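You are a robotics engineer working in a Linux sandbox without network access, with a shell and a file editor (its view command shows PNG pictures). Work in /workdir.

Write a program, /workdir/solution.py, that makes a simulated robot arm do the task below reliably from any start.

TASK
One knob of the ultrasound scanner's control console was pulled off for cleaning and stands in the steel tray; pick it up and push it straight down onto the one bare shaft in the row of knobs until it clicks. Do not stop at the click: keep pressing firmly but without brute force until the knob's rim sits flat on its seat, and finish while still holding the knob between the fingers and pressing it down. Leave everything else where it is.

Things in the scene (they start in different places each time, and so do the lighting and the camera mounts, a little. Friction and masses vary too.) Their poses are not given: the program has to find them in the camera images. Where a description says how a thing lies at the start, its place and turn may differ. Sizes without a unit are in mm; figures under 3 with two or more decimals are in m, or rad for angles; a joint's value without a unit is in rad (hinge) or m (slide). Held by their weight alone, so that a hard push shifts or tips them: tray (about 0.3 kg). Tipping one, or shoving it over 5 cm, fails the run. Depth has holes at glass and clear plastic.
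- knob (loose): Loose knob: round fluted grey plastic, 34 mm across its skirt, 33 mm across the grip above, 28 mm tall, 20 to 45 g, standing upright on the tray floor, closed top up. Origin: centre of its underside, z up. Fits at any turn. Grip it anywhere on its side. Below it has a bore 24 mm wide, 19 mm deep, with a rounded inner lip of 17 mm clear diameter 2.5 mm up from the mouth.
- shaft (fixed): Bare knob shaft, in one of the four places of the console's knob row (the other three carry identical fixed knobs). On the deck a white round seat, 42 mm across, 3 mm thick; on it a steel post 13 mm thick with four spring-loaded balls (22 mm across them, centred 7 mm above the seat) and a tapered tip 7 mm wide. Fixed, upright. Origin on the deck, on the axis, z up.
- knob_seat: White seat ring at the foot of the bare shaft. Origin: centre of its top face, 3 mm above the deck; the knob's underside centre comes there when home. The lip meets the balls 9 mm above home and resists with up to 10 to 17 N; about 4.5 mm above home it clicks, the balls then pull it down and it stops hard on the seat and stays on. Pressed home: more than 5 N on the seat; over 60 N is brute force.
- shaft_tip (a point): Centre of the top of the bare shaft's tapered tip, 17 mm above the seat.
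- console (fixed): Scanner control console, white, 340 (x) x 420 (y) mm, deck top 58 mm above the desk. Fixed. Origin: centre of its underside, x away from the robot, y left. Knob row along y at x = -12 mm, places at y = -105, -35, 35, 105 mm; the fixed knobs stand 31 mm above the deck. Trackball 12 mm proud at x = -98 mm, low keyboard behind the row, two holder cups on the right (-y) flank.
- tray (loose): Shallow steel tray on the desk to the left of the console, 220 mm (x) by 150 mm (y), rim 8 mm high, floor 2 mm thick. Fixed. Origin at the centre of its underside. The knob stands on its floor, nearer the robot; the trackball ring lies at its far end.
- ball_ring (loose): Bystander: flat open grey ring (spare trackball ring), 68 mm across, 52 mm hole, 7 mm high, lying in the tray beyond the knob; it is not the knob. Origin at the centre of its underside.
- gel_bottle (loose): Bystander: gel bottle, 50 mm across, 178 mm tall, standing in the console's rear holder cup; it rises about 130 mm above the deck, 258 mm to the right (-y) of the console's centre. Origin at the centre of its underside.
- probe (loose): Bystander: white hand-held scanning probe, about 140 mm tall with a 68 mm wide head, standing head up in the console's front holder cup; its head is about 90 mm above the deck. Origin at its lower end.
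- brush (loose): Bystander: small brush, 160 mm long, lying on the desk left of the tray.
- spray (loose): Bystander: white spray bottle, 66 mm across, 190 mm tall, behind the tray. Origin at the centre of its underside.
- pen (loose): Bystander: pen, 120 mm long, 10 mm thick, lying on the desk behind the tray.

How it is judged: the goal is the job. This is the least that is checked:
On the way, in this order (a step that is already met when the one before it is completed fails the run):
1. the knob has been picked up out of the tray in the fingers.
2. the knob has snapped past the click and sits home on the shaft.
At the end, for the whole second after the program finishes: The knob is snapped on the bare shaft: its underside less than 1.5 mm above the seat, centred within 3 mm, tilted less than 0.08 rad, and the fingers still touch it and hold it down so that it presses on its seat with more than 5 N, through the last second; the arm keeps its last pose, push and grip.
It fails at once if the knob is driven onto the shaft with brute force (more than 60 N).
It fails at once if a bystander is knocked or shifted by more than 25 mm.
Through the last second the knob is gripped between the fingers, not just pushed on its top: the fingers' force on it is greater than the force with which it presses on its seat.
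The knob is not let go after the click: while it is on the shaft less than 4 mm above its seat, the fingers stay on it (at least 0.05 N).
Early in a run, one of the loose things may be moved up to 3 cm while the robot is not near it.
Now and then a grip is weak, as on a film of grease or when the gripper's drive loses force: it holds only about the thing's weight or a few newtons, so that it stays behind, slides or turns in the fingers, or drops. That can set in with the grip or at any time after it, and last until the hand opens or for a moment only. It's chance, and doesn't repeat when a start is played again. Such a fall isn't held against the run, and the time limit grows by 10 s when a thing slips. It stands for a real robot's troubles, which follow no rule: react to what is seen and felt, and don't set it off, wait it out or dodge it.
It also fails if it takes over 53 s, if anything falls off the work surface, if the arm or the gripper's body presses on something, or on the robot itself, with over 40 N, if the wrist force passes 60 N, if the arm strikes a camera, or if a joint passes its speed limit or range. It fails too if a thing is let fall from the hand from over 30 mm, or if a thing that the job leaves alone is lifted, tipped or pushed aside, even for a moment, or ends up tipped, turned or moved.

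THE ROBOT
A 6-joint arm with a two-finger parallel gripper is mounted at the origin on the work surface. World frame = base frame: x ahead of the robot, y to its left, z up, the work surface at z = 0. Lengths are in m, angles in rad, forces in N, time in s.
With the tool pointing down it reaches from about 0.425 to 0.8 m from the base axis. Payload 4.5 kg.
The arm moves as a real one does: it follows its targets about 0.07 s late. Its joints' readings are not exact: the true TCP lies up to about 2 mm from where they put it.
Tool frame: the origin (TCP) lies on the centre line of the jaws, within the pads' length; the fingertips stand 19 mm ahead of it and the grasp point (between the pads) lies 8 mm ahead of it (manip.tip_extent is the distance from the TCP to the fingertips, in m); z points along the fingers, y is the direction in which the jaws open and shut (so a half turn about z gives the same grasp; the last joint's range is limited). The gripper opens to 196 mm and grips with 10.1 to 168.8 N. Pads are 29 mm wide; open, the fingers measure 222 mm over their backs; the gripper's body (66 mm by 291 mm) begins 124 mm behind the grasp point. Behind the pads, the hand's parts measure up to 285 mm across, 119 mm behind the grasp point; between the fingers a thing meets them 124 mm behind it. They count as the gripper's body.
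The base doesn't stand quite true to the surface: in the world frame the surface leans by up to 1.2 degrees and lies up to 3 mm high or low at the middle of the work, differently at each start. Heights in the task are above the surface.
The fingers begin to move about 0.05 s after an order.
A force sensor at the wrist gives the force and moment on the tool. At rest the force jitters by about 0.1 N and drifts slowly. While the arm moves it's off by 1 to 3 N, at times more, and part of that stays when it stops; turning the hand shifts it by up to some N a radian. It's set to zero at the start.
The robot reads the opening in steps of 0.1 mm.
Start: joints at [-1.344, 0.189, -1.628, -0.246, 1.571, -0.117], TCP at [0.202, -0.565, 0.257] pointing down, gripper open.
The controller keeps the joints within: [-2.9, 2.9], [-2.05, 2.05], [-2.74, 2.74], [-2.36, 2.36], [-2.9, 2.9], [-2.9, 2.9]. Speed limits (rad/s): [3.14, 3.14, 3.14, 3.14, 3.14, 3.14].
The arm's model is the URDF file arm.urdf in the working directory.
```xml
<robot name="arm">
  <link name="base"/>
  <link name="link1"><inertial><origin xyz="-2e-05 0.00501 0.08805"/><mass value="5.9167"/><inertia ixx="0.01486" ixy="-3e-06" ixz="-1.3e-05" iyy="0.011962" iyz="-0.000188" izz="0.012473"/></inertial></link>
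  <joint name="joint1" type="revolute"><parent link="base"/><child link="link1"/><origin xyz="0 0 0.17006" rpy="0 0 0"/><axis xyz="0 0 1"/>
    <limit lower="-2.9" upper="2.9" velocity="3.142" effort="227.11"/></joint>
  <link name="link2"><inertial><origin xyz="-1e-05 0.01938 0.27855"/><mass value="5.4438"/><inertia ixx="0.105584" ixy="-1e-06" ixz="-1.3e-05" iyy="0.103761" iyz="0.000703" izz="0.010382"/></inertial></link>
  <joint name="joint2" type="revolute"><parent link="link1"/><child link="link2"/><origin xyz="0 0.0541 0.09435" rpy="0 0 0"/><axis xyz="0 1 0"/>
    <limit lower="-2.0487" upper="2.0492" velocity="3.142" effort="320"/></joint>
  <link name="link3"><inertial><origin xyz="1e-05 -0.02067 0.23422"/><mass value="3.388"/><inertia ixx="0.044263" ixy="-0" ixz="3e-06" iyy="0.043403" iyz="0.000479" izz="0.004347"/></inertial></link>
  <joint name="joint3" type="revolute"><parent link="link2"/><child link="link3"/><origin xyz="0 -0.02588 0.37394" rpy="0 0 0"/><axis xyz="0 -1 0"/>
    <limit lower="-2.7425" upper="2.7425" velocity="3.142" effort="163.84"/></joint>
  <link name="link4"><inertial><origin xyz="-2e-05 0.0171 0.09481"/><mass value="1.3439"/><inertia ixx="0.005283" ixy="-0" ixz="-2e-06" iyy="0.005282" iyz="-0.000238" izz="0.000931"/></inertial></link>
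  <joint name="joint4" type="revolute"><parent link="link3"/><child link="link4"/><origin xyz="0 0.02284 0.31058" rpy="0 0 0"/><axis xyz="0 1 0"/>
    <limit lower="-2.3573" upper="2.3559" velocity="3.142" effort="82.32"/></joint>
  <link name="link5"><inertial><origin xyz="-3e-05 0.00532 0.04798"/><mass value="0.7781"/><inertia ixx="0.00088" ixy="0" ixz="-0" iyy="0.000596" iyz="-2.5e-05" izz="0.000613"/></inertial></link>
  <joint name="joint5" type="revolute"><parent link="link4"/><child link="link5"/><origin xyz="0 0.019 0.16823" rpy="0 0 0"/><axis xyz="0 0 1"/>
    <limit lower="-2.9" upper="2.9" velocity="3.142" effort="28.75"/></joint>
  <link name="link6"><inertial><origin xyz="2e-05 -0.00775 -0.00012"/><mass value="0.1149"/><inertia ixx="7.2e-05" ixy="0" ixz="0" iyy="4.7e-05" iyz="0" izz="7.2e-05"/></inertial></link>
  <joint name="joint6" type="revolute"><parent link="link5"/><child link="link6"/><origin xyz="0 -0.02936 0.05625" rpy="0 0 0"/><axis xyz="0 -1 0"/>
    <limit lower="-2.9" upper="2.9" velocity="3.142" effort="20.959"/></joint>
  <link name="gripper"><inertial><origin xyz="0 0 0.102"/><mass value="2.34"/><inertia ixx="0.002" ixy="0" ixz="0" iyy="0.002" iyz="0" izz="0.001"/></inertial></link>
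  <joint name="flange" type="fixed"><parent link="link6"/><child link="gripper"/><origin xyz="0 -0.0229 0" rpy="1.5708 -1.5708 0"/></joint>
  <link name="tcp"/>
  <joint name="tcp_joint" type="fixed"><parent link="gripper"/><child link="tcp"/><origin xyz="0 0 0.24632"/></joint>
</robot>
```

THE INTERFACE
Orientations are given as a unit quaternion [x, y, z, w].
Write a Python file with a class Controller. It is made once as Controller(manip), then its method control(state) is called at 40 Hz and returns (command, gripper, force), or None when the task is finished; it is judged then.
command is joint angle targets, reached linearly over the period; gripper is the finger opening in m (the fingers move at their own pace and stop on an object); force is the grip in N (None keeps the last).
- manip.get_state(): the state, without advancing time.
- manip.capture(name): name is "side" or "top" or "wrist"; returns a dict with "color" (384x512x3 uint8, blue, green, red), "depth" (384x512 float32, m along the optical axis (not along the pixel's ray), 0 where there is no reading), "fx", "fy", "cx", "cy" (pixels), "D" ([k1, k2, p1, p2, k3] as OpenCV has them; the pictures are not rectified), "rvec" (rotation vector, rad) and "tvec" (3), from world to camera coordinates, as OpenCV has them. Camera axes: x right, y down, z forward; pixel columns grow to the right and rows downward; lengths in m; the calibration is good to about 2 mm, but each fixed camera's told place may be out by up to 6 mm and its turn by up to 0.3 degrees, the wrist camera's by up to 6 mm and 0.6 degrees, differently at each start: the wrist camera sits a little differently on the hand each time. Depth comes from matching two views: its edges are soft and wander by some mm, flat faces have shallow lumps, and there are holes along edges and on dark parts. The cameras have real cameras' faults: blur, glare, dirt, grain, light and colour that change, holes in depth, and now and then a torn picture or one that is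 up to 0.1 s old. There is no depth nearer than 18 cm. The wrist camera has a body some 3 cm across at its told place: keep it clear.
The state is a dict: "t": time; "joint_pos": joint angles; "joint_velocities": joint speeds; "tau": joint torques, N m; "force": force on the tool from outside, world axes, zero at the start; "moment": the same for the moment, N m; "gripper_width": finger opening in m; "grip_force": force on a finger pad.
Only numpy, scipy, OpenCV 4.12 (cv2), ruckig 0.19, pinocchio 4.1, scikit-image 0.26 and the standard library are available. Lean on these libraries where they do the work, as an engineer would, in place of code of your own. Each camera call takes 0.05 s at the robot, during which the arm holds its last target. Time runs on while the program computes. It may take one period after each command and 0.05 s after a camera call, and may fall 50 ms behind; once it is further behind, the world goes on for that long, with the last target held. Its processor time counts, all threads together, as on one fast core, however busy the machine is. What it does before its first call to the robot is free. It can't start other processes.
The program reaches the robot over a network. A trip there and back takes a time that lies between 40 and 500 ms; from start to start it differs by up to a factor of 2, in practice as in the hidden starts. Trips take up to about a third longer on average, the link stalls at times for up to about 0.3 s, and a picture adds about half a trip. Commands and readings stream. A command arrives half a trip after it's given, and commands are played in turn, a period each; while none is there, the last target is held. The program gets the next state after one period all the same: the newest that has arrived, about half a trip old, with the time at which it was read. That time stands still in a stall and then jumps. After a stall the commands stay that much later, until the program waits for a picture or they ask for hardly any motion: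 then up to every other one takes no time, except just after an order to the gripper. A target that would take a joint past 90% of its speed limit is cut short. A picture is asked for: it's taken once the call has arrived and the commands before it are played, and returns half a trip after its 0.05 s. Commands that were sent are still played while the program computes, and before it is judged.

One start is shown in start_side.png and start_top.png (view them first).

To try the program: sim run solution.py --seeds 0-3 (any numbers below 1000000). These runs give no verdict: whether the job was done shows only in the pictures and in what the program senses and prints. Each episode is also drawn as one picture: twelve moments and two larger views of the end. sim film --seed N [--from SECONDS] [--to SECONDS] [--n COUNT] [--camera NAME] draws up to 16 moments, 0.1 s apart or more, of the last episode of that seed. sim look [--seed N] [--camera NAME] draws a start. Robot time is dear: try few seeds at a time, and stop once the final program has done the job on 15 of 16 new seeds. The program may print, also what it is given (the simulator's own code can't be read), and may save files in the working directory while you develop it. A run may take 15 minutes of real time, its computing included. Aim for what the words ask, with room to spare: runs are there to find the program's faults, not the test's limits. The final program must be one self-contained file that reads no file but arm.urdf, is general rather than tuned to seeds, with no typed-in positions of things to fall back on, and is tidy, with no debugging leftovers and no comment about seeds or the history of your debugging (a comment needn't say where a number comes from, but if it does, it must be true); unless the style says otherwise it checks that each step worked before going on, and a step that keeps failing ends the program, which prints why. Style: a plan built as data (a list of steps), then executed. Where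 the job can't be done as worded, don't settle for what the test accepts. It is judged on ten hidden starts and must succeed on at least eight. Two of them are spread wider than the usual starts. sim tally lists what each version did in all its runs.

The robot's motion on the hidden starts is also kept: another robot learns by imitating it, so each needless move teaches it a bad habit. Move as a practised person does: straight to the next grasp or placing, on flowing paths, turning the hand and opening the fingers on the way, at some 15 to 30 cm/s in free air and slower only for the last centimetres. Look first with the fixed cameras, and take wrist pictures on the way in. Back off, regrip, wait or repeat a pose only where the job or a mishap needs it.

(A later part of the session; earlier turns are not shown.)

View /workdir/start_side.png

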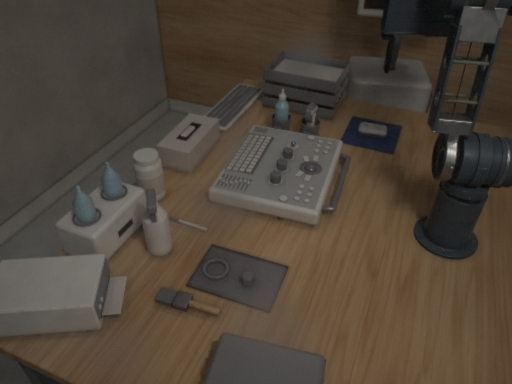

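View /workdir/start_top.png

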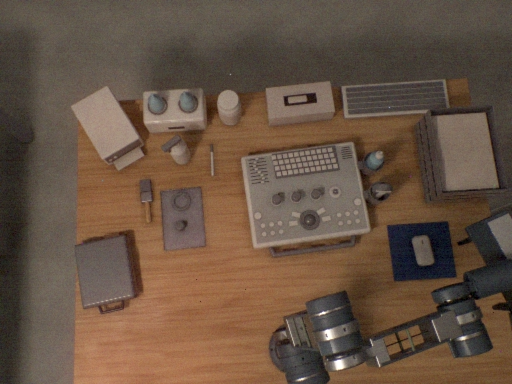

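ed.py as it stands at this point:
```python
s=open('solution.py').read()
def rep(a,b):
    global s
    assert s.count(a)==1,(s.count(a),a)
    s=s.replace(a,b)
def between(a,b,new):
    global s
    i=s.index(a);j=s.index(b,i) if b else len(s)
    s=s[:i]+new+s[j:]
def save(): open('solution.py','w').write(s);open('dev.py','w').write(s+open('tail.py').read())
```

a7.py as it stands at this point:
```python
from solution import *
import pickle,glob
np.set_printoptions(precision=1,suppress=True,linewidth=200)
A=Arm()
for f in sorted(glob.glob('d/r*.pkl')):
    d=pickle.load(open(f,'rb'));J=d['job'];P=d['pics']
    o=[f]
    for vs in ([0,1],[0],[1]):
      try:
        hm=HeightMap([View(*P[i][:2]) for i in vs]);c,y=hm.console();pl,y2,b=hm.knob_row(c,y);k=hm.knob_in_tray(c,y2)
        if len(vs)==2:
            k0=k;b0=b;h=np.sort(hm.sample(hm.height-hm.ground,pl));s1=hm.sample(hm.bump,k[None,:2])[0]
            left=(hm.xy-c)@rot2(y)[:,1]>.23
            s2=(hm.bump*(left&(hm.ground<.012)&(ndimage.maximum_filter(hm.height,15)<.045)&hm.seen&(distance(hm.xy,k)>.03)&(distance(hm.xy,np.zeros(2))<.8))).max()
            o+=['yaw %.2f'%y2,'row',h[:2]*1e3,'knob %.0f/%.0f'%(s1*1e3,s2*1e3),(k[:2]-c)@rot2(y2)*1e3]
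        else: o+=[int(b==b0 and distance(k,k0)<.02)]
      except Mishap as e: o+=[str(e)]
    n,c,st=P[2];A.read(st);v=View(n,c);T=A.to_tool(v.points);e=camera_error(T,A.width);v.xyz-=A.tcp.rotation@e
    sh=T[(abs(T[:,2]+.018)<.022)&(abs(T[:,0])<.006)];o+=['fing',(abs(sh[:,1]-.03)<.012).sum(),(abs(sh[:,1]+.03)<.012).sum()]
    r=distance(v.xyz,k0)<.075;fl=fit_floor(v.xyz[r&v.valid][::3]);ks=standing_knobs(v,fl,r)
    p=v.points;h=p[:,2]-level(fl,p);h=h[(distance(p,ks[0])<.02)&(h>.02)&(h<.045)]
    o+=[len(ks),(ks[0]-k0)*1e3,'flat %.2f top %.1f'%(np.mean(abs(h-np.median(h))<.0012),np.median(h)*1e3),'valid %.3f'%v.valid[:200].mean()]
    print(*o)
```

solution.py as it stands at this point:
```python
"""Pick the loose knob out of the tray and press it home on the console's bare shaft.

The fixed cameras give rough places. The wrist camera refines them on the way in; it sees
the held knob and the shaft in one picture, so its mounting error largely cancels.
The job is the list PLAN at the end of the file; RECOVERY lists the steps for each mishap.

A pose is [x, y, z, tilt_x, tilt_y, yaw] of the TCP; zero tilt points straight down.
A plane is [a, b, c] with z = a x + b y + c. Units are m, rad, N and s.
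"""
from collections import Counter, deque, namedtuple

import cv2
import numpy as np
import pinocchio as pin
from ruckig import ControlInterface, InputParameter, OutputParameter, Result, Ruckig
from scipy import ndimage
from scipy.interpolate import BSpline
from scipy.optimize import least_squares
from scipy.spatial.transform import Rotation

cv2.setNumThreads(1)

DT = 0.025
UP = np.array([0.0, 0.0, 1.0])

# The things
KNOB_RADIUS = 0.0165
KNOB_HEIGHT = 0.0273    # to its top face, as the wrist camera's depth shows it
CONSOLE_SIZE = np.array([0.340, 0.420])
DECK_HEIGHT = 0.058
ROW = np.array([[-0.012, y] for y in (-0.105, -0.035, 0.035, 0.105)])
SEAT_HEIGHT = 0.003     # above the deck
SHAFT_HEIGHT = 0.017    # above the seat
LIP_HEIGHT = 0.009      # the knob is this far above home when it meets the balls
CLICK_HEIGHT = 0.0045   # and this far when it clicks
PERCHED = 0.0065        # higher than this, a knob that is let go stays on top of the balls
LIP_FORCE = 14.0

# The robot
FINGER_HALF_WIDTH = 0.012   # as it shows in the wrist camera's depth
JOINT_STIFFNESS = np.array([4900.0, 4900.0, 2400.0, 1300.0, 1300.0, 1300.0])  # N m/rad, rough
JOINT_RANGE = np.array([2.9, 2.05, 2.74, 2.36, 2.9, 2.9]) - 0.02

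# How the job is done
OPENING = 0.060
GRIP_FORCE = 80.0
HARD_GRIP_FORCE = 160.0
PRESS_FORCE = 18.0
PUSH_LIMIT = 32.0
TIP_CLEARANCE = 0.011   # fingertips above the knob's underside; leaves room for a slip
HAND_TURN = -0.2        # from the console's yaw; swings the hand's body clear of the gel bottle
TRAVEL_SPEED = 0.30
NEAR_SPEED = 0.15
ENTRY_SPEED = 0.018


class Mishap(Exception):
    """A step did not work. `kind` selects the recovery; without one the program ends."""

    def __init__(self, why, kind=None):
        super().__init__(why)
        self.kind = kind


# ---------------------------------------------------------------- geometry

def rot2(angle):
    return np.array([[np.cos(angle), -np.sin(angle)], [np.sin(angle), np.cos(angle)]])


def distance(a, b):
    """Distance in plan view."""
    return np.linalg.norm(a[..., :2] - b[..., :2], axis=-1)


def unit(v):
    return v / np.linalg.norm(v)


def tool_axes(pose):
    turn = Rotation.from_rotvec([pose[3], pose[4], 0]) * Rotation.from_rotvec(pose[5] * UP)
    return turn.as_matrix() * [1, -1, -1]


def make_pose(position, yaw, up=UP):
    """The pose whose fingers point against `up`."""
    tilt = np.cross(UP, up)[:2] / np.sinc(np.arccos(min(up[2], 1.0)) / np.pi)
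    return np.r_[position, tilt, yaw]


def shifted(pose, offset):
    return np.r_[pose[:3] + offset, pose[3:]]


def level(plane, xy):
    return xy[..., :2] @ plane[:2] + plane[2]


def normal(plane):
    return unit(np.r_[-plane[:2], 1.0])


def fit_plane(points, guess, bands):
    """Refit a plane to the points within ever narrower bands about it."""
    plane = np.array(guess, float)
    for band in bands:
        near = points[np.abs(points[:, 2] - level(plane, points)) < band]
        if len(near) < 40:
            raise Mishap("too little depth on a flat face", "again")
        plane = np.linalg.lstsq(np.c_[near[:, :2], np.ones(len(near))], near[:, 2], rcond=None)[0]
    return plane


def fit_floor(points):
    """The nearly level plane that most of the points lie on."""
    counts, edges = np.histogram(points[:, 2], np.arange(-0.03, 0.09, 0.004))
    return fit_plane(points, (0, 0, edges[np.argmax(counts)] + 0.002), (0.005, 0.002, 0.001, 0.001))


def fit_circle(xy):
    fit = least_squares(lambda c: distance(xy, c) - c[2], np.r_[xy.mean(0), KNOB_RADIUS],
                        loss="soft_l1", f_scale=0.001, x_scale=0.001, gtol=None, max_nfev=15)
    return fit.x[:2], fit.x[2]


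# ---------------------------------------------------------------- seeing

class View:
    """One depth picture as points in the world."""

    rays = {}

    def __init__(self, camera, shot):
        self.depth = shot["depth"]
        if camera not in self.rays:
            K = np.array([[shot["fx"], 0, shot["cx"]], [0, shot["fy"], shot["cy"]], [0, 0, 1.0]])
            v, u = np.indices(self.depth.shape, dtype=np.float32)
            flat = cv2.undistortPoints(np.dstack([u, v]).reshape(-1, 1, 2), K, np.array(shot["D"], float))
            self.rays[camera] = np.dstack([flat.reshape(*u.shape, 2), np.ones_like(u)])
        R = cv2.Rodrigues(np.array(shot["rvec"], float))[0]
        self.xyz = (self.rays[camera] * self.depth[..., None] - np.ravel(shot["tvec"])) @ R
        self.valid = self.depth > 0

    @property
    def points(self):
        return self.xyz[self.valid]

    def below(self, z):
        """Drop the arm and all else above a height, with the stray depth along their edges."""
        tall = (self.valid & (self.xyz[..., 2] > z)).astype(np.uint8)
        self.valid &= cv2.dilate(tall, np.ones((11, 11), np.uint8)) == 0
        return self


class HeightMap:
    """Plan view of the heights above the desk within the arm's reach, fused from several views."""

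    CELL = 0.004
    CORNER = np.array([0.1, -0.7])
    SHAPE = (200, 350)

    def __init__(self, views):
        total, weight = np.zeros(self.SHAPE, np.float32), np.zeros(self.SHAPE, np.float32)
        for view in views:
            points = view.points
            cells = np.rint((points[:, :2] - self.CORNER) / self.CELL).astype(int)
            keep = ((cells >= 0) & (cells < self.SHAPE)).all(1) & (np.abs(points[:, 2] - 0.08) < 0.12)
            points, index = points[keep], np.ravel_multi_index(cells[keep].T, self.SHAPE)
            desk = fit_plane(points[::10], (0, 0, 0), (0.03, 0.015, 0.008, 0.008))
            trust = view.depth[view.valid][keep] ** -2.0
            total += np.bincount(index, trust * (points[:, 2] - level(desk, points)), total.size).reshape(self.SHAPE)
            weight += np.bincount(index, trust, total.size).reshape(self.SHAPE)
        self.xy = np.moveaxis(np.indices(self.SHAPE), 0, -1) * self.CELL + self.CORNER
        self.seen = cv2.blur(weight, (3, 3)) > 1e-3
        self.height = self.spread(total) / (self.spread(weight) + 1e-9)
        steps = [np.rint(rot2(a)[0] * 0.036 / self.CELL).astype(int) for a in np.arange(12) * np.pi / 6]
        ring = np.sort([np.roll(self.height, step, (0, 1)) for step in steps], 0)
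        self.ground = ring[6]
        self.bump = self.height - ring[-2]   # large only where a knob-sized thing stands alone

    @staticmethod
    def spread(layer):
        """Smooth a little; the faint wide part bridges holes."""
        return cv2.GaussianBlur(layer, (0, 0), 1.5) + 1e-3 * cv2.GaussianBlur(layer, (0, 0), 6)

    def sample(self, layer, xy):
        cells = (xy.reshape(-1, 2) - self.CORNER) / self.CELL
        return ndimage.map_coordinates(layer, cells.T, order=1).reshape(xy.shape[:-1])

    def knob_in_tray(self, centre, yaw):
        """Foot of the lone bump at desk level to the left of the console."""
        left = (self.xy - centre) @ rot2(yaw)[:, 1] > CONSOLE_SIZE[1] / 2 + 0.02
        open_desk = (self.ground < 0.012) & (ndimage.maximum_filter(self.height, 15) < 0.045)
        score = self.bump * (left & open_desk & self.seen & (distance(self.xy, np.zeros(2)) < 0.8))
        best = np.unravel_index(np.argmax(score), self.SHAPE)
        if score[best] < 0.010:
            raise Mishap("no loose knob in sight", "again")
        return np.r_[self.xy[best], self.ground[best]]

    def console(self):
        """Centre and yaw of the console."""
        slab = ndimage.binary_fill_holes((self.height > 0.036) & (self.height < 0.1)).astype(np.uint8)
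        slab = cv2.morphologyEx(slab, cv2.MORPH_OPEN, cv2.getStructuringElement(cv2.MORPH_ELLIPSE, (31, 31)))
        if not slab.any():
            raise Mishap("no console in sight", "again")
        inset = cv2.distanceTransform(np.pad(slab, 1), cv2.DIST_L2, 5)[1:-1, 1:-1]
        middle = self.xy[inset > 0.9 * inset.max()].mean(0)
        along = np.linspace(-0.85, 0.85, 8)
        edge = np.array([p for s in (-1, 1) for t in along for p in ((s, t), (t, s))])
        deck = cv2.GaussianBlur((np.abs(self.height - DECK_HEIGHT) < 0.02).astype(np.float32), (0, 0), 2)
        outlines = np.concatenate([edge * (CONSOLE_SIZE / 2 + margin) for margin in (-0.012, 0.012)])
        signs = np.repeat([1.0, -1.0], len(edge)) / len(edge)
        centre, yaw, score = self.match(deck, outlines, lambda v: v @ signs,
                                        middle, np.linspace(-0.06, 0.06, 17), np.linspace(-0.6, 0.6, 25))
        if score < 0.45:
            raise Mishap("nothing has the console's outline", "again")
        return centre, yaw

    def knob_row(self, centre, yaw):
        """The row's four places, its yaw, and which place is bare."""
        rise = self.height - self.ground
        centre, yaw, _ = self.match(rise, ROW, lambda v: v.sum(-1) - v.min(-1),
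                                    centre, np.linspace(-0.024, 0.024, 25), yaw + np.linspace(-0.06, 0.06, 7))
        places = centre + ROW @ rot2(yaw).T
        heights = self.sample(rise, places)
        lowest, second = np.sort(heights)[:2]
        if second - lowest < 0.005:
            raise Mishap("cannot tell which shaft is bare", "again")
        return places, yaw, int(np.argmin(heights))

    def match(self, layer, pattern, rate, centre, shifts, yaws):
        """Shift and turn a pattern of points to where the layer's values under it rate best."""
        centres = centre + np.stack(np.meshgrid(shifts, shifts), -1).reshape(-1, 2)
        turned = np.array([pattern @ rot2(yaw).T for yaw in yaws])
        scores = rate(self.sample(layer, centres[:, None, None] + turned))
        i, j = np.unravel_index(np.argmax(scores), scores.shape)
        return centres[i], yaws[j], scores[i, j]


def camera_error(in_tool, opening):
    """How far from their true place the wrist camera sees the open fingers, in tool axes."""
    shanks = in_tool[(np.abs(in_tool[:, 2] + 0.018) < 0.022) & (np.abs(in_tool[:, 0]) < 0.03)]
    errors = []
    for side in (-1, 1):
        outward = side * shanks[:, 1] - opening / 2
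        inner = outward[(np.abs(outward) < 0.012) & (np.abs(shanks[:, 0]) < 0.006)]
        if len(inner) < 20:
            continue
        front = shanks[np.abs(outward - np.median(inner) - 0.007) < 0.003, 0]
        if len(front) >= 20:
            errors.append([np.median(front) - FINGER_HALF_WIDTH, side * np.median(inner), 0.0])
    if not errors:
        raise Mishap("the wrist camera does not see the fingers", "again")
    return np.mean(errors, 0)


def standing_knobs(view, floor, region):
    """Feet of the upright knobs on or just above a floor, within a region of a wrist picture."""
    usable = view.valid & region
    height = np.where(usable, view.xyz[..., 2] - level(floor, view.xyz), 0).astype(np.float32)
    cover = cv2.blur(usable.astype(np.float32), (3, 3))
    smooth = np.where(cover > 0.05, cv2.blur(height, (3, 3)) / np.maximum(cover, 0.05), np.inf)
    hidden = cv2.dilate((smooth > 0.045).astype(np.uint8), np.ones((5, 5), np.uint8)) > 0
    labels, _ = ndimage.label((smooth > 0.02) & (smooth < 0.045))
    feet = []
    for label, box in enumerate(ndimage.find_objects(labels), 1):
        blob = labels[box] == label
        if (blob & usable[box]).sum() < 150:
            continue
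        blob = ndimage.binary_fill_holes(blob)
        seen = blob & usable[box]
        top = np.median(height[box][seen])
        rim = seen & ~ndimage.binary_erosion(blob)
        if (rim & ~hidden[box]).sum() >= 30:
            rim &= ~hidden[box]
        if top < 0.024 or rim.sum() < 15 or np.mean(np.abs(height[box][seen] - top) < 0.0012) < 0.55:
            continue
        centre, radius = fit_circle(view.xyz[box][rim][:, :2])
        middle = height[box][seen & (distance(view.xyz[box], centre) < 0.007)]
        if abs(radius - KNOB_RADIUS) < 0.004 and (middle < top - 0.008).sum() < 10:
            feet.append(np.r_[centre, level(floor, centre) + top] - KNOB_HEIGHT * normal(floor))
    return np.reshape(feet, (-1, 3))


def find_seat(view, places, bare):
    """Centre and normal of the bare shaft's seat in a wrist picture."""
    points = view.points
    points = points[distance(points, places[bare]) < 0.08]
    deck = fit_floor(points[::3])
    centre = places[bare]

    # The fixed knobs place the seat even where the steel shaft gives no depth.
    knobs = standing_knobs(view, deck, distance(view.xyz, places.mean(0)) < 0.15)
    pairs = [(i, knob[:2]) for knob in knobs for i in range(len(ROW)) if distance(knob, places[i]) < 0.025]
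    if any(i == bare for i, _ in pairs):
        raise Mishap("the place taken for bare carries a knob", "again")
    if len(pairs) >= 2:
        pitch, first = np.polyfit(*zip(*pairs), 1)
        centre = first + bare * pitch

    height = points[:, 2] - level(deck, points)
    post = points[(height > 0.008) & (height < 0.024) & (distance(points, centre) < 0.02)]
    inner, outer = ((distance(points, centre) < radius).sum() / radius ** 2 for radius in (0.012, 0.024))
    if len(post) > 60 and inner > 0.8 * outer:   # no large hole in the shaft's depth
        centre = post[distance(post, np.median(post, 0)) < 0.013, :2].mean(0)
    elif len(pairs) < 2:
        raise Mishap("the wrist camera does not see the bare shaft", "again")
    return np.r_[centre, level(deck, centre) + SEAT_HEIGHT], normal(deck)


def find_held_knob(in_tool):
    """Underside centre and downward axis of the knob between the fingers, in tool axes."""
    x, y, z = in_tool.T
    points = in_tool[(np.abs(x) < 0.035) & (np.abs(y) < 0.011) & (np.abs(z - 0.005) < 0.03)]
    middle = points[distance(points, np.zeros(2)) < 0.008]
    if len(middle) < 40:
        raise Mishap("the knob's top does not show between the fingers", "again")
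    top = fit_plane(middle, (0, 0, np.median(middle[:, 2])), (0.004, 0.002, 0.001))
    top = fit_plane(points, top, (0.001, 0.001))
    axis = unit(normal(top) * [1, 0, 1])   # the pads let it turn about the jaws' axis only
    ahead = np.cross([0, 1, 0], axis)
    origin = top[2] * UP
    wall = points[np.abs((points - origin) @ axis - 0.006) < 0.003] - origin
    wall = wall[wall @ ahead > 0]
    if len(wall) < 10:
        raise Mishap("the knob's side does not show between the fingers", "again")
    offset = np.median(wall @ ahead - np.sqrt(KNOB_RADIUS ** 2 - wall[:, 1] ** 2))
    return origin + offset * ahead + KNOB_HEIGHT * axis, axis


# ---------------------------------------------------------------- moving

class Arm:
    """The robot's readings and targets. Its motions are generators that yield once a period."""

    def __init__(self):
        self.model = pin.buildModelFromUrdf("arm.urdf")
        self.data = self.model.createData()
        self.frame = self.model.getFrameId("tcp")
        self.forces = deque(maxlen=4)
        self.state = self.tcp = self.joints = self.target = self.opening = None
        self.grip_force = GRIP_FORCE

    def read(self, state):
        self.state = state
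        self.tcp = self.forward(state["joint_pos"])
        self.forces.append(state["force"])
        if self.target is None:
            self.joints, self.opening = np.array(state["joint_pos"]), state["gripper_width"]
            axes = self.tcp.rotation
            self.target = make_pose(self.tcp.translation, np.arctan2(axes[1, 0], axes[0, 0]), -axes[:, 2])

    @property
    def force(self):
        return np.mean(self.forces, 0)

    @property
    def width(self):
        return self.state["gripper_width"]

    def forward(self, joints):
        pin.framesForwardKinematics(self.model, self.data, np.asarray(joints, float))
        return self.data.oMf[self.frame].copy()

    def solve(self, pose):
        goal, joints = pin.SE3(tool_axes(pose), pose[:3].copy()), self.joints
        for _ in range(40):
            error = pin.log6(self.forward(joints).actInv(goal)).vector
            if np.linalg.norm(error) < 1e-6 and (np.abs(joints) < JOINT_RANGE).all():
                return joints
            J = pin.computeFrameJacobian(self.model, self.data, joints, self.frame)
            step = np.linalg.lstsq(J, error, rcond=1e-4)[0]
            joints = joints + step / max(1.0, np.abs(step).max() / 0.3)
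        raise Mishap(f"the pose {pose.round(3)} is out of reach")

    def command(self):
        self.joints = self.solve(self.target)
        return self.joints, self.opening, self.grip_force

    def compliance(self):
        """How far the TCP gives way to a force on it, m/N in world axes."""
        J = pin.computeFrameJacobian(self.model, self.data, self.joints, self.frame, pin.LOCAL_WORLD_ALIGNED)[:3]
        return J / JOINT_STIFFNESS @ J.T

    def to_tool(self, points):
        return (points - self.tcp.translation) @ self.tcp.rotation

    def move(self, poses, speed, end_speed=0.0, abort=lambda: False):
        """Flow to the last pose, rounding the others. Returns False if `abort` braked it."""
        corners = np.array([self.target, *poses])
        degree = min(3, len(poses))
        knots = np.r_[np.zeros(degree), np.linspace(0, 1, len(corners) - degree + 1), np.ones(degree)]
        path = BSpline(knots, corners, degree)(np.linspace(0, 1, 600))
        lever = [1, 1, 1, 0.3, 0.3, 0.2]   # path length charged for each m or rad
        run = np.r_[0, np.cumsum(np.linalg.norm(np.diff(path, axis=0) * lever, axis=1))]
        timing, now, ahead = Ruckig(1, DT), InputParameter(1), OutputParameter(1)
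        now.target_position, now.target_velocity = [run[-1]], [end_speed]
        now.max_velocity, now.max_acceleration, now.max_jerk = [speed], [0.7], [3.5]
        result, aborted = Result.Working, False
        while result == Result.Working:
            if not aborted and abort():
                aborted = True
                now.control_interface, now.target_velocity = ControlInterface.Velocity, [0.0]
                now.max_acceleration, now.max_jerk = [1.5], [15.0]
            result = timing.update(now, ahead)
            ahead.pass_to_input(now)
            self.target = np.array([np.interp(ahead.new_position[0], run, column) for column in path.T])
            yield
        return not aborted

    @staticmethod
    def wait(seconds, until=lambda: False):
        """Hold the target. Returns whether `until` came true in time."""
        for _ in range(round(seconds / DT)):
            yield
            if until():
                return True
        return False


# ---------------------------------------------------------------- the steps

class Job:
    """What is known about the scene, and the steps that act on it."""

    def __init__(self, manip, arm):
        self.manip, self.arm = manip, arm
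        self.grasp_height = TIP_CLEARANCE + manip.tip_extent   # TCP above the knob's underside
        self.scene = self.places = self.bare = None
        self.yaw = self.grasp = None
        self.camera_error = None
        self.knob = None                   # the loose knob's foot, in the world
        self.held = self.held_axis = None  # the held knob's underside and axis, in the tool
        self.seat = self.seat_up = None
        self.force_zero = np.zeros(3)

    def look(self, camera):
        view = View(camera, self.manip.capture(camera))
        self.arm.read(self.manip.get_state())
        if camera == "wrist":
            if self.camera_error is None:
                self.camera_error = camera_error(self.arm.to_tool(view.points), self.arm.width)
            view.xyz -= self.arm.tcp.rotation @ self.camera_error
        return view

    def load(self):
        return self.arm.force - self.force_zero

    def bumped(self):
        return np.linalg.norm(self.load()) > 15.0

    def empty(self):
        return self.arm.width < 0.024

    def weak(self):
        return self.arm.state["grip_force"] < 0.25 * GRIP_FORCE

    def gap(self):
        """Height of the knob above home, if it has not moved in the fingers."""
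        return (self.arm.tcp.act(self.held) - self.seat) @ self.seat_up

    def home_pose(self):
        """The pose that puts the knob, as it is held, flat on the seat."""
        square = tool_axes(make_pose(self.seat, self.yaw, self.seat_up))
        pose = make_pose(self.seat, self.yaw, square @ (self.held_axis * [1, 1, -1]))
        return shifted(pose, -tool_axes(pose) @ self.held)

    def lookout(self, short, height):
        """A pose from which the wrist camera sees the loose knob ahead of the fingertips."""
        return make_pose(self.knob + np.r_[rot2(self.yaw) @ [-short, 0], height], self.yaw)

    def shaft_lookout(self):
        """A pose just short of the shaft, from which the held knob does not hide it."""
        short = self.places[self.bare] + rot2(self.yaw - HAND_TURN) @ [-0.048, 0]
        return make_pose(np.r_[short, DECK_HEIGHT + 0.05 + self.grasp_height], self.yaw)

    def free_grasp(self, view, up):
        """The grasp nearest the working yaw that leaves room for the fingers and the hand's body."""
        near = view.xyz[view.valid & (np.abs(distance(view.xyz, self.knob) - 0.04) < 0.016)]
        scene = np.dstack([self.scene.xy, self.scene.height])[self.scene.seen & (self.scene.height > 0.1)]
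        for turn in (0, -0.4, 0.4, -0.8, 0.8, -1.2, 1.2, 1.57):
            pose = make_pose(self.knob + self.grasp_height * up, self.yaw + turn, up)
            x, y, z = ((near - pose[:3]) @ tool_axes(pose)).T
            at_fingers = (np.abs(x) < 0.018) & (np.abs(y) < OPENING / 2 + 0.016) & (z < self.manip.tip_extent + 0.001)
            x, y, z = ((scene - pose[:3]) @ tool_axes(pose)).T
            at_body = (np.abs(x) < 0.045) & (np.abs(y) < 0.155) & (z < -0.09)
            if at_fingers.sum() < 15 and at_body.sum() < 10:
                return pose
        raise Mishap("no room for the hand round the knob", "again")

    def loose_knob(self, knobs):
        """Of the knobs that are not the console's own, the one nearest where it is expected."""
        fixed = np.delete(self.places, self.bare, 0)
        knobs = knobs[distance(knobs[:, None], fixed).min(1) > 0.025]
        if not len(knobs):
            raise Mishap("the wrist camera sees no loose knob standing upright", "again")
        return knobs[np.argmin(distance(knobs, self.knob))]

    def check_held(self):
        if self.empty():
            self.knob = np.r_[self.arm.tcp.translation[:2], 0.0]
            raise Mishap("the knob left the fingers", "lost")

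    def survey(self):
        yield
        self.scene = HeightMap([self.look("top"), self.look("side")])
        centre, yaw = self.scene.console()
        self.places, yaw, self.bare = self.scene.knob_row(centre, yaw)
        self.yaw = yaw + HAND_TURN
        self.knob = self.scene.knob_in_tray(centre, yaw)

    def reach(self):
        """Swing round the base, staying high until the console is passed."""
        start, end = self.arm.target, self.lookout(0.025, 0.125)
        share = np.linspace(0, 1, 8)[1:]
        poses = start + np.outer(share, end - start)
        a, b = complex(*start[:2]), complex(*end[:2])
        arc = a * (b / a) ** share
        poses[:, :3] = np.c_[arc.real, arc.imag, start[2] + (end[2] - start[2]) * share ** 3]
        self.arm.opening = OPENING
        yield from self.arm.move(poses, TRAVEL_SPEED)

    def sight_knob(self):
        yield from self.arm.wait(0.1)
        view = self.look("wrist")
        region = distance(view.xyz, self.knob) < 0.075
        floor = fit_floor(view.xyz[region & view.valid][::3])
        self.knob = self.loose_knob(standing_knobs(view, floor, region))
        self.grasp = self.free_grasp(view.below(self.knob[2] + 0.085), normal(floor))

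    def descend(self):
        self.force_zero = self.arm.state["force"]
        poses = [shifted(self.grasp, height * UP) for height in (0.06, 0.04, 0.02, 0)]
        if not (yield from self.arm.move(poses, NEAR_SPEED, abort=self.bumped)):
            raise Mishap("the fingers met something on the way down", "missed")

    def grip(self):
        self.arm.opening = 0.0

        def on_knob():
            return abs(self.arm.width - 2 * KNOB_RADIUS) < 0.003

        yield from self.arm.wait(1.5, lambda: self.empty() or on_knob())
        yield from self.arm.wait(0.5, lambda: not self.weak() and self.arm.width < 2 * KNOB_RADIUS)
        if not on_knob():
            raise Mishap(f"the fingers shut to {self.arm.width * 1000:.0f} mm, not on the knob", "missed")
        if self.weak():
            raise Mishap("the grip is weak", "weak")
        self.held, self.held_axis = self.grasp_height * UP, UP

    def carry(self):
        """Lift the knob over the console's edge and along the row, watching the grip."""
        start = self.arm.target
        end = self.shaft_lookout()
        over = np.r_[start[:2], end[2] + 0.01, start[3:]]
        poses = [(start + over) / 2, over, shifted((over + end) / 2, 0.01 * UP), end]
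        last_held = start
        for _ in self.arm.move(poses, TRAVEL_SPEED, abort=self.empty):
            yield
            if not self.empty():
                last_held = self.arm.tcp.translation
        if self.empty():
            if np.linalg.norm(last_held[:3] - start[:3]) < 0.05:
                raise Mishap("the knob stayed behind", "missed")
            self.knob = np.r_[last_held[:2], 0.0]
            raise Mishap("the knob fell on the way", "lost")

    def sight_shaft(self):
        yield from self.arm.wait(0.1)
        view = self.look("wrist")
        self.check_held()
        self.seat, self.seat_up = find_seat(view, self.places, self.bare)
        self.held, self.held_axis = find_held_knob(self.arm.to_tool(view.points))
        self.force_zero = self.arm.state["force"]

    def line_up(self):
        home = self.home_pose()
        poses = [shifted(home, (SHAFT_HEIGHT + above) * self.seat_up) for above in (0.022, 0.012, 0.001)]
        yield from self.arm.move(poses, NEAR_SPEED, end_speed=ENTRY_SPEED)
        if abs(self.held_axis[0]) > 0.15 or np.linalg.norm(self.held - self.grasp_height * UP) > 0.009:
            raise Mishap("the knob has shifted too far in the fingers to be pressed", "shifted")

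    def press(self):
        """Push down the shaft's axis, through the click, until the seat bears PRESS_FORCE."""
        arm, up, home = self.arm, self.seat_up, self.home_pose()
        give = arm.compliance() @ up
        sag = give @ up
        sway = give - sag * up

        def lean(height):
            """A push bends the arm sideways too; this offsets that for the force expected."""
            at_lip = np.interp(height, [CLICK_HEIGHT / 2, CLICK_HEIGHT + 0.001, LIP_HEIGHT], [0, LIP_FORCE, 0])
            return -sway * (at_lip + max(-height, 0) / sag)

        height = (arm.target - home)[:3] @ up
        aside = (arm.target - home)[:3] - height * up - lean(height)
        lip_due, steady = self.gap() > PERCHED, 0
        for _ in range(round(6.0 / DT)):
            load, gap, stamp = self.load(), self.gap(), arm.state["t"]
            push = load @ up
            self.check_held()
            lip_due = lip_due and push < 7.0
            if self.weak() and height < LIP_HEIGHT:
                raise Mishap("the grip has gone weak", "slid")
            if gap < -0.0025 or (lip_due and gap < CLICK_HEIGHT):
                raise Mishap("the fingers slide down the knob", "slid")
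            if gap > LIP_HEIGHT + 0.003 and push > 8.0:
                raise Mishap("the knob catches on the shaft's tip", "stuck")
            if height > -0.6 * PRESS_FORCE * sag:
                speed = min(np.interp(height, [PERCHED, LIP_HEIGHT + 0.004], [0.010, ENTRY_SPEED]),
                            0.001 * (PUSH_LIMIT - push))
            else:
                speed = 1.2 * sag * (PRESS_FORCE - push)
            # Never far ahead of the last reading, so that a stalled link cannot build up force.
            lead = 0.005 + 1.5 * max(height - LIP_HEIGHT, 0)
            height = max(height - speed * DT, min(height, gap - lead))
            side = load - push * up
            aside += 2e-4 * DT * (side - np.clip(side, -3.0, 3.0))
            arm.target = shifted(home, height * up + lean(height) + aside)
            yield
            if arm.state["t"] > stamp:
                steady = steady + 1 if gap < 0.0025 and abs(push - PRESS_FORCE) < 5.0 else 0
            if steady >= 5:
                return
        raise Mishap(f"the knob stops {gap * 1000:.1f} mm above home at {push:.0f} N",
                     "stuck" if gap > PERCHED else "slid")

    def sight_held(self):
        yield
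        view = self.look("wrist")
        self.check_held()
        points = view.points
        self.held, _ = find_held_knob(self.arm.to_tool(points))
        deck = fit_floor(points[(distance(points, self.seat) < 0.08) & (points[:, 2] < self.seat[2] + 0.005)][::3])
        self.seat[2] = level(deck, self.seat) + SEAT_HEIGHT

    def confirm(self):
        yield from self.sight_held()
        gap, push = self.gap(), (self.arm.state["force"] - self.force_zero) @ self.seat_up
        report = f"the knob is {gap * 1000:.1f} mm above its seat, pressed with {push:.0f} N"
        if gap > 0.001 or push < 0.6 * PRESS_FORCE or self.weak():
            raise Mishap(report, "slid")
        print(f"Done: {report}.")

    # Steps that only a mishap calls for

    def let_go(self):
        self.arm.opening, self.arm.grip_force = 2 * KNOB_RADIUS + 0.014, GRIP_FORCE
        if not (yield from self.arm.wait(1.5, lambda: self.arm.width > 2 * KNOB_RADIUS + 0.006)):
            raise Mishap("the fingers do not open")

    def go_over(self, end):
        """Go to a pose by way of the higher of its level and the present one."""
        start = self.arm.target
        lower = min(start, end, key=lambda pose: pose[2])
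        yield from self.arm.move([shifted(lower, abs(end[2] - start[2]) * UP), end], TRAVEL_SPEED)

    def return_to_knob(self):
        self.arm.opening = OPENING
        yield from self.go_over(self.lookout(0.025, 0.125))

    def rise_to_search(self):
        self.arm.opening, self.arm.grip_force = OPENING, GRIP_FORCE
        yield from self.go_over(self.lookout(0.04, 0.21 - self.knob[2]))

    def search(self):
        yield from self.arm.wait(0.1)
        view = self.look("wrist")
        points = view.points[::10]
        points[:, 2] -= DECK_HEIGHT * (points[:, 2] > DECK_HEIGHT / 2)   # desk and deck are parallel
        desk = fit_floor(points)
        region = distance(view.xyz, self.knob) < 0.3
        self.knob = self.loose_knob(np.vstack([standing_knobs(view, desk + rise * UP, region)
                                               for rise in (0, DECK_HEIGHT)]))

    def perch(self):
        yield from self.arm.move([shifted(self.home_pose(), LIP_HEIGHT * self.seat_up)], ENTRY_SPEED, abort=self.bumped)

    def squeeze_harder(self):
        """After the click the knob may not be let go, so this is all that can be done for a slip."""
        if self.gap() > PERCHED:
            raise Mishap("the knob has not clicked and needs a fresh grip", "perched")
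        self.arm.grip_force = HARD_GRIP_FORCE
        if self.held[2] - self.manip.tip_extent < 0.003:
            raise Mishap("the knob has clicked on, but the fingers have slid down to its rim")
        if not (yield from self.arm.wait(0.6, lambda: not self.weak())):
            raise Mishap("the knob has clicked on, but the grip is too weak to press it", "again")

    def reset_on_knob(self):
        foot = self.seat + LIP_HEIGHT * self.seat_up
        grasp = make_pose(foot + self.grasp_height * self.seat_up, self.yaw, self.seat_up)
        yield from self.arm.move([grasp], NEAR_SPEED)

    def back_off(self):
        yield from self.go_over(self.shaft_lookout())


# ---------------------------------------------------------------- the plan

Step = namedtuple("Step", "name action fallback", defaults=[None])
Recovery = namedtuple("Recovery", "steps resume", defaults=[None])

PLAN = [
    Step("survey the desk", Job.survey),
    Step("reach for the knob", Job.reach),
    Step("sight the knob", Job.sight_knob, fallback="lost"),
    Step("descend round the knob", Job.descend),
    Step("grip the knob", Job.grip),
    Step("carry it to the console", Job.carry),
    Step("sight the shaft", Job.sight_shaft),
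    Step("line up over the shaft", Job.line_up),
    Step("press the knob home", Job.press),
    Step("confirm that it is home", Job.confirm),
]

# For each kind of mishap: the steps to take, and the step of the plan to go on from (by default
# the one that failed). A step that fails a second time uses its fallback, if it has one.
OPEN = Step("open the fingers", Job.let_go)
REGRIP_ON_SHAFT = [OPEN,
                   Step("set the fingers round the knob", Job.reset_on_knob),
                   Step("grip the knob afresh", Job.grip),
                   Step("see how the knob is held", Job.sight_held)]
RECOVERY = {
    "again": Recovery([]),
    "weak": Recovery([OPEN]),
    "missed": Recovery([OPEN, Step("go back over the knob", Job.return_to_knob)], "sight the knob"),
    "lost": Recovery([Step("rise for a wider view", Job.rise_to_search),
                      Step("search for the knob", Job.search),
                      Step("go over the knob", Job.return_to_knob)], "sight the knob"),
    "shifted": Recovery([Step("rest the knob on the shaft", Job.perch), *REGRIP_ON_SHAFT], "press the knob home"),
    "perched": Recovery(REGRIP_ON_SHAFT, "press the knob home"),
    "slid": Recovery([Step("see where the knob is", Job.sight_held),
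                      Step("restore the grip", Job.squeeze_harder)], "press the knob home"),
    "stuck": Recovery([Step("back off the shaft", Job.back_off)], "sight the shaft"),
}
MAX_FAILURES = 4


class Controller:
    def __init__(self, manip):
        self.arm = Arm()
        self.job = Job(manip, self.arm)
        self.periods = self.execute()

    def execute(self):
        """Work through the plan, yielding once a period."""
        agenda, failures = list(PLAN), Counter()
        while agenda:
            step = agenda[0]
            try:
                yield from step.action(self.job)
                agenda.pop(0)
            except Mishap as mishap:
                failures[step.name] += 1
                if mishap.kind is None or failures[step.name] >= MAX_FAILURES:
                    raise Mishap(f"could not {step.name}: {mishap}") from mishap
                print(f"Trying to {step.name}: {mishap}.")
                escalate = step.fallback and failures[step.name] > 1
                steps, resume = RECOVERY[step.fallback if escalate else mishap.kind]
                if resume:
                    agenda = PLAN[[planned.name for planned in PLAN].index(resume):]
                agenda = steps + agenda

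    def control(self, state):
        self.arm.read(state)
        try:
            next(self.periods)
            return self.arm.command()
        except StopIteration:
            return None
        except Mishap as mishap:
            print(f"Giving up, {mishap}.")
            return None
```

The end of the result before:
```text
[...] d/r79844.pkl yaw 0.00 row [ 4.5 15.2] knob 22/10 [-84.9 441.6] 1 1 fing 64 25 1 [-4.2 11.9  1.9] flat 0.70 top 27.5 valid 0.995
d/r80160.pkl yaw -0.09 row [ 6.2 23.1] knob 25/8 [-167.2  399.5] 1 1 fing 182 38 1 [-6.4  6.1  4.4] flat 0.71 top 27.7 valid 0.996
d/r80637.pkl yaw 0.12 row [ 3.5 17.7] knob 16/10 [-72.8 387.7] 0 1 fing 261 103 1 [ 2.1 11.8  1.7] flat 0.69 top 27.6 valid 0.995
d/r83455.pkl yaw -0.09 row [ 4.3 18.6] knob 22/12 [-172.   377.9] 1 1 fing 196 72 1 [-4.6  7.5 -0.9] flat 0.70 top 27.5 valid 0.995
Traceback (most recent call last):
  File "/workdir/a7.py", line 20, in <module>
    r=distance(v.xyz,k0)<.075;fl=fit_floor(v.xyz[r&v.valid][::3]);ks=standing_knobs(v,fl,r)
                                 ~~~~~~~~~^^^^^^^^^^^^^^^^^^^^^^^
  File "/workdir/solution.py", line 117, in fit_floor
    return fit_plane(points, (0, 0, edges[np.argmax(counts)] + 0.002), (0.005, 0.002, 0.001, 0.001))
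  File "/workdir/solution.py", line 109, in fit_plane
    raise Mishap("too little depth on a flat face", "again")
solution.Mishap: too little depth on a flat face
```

```bash
cd /workdir; cat > a8.py <<'E'
from solution import *
import pickle,sys
P=pickle.load(open('d/r84042.pkl','rb'))['pics']
hm=HeightMap([View(*P[i][:2]) for i in (0,1)]);c,y=hm.console();print(c,y,hm.knob_in_tray(c,y))
f=lambda a,s:cv2.resize(cv2.applyColorMap(np.clip((a[::-1,::-1]+.005)/s*255,0,255).astype(np.uint8),cv2.COLORMAP_TURBO),(768,440))
cv2.imwrite('d/a.png',np.vstack([np.hstack([p[1]['color'] for p in P[:3]]),np.hstack([f(hm.height,.1),f(hm.bump*hm.seen,.03)])]))
E
python3 a8.py
```

View /workdir/d/a.png

```text
[ 0.46150476 -0.14979048] 0.0 [ 0.672       0.284      -0.00086501]
```

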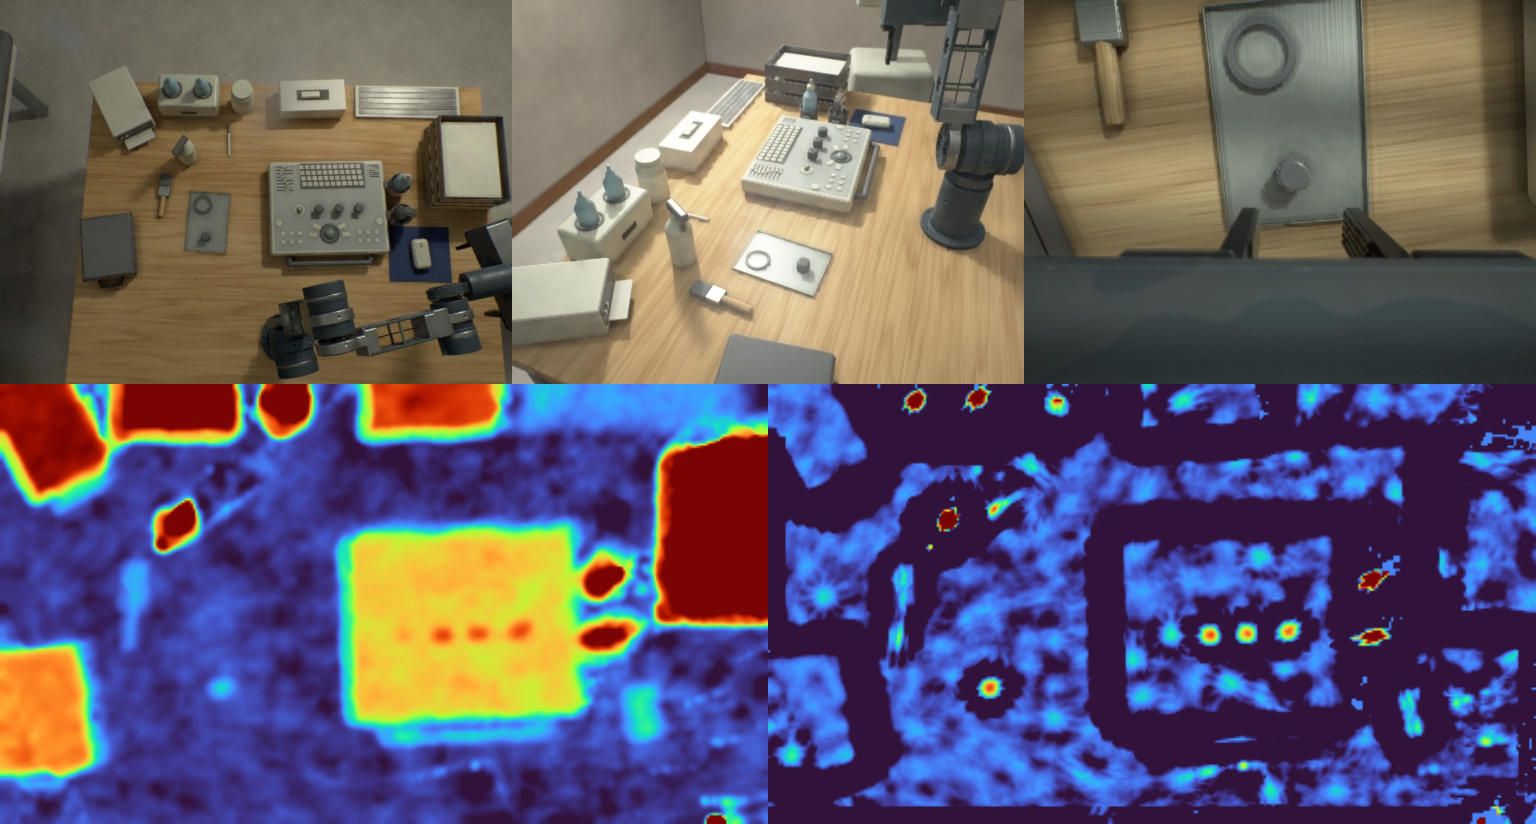

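```bash
cd /workdir; cat > e3.py <<'E'
from ed import *
between("class View:","    @property\n    def points",'''class View:
    """One picture, with its depth as points in the world."""

    rays = {}

    def __init__(self, camera, shot):
        self.colour, self.depth = shot["color"], shot["depth"]
        self.K = np.array([[shot["fx"], 0, shot["cx"]], [0, shot["fy"], shot["cy"]], [0, 0, 1.0]])
        self.R, self.t = cv2.Rodrigues(np.array(shot["rvec"], float))[0], np.ravel(shot["tvec"])
        if camera not in self.rays:
            v, u = np.indices(self.depth.shape, dtype=np.float32)
            flat = cv2.undistortPoints(np.dstack([u, v]).reshape(-1, 1, 2), self.K, np.array(shot["D"], float))
            self.rays[camera] = np.dstack([flat.reshape(*u.shape, 2), np.ones_like(u)])
        self.xyz = (self.rays[camera] * self.depth[..., None] - self.t) @ self.R
        self.valid = self.depth > 0

''')
rep('''    def below(self, z):''','''    def tint(self, xy):
        """Red less blue, as a share of the brightness, on a grid of places at desk level."""
        seen = (xy @ self.R[:, :2].T + self.t) @ self.K.T
        pixels = (seen[..., :2] / seen[..., 2:]).astype(np.float32)
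        colour = cv2.remap(cv2.blur(self.colour, (3, 3)), pixels, None, cv2.INTER_LINEAR) + 1.0
        return (colour[..., 2] - colour[..., 0]) / colour.sum(-1)

    def without_strays(self):
        """Drop the depth that trails through the air between an edge and what lies behind it."""
        box = np.ones((3, 3), np.uint8)
        nearest = cv2.erode(np.where(self.valid, self.depth, np.float32(np.inf)), box)
        self.valid &= cv2.dilate(self.depth, box) - nearest < 0.05
        return self

    def below(self, z):''')
rep("fused from several views","fused from the fixed cameras")
rep("def __init__(self, views):","def __init__(self, top, side):")
rep("for view in views:","for view in (top.without_strays(), side.without_strays()):")
rep('''stands alone
''','''stands alone
        tint = top.tint(self.xy)
        self.off_desk = np.abs(tint - np.median(tint[self.seen & (self.height < 0.01)])) > 0.09
''')
rep("Foot of the lone bump at desk level to the left of the console.","Foot of the lone bump left of the console, on something flat that has not the desk's colour.")
rep("        score = self.bump * (left","        on_tray = 0.4 + 0.6 * cv2.blur(self.off_desk.astype(np.float32), (15, 15))\n        score = self.bump * on_tray * (left")
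between("    errors = []\n","    if not errors",'''    errors = []
    for side in (-1, 1):
        finger = shanks[np.abs(side * shanks[:, 1] - opening / 2 - 0.005) < 0.018]
        if len(finger) < 100:
            continue
        ahead, outward = finger[:, 0], side * finger[:, 1] - opening / 2
        front = np.percentile(ahead, 80)
        middle = np.median(outward[ahead > front - 0.001])
        inner = outward[(np.abs(ahead - front + 0.012) < 0.007) & (outward < middle)]
        if len(inner) >= 20:
            errors.append([front - FINGER_HALF_WIDTH, side * np.median(inner), 0.0])
''')
rep("FINGER_HALF_WIDTH = 0.012 ","FINGER_HALF_WIDTH = 0.013 ")
save()
E
python3 e3.py
python3 - <<'E'
s=open('a7.py').read()
s=s.replace("for vs in ([0,1],[0],[1])","for vs in ([0,1],[0,0])").replace("len(vs)==2","vs==[0,1]").replace("s2=(hm.bump*","W=.4+.6*cv2.blur(hm.off_desk.astype(np.float32),(15,15));s1*=hm.sample(W,k[None,:2])[0];s2=(W*hm.bump*")
s=s.replace("(abs(sh[:,1]-.03)<.012).sum(),(abs(sh[:,1]+.03)<.012).sum()","e[:2]*1e3,(e-J['camera_error'])[:2]*1e3")
open('a7.py','w').write(s)
E
python3 a7.py
```

```text
Traceback (most recent call last):
  File "/workdir/a7.py", line 10, in <module>
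    hm=HeightMap([View(*P[i][:2]) for i in vs]);c,y=hm.console();pl,y2,b=hm.knob_row(c,y);k=hm.knob_in_tray(c,y2)
TypeError: HeightMap.__init__() missing 1 required positional argument: 'side'
```

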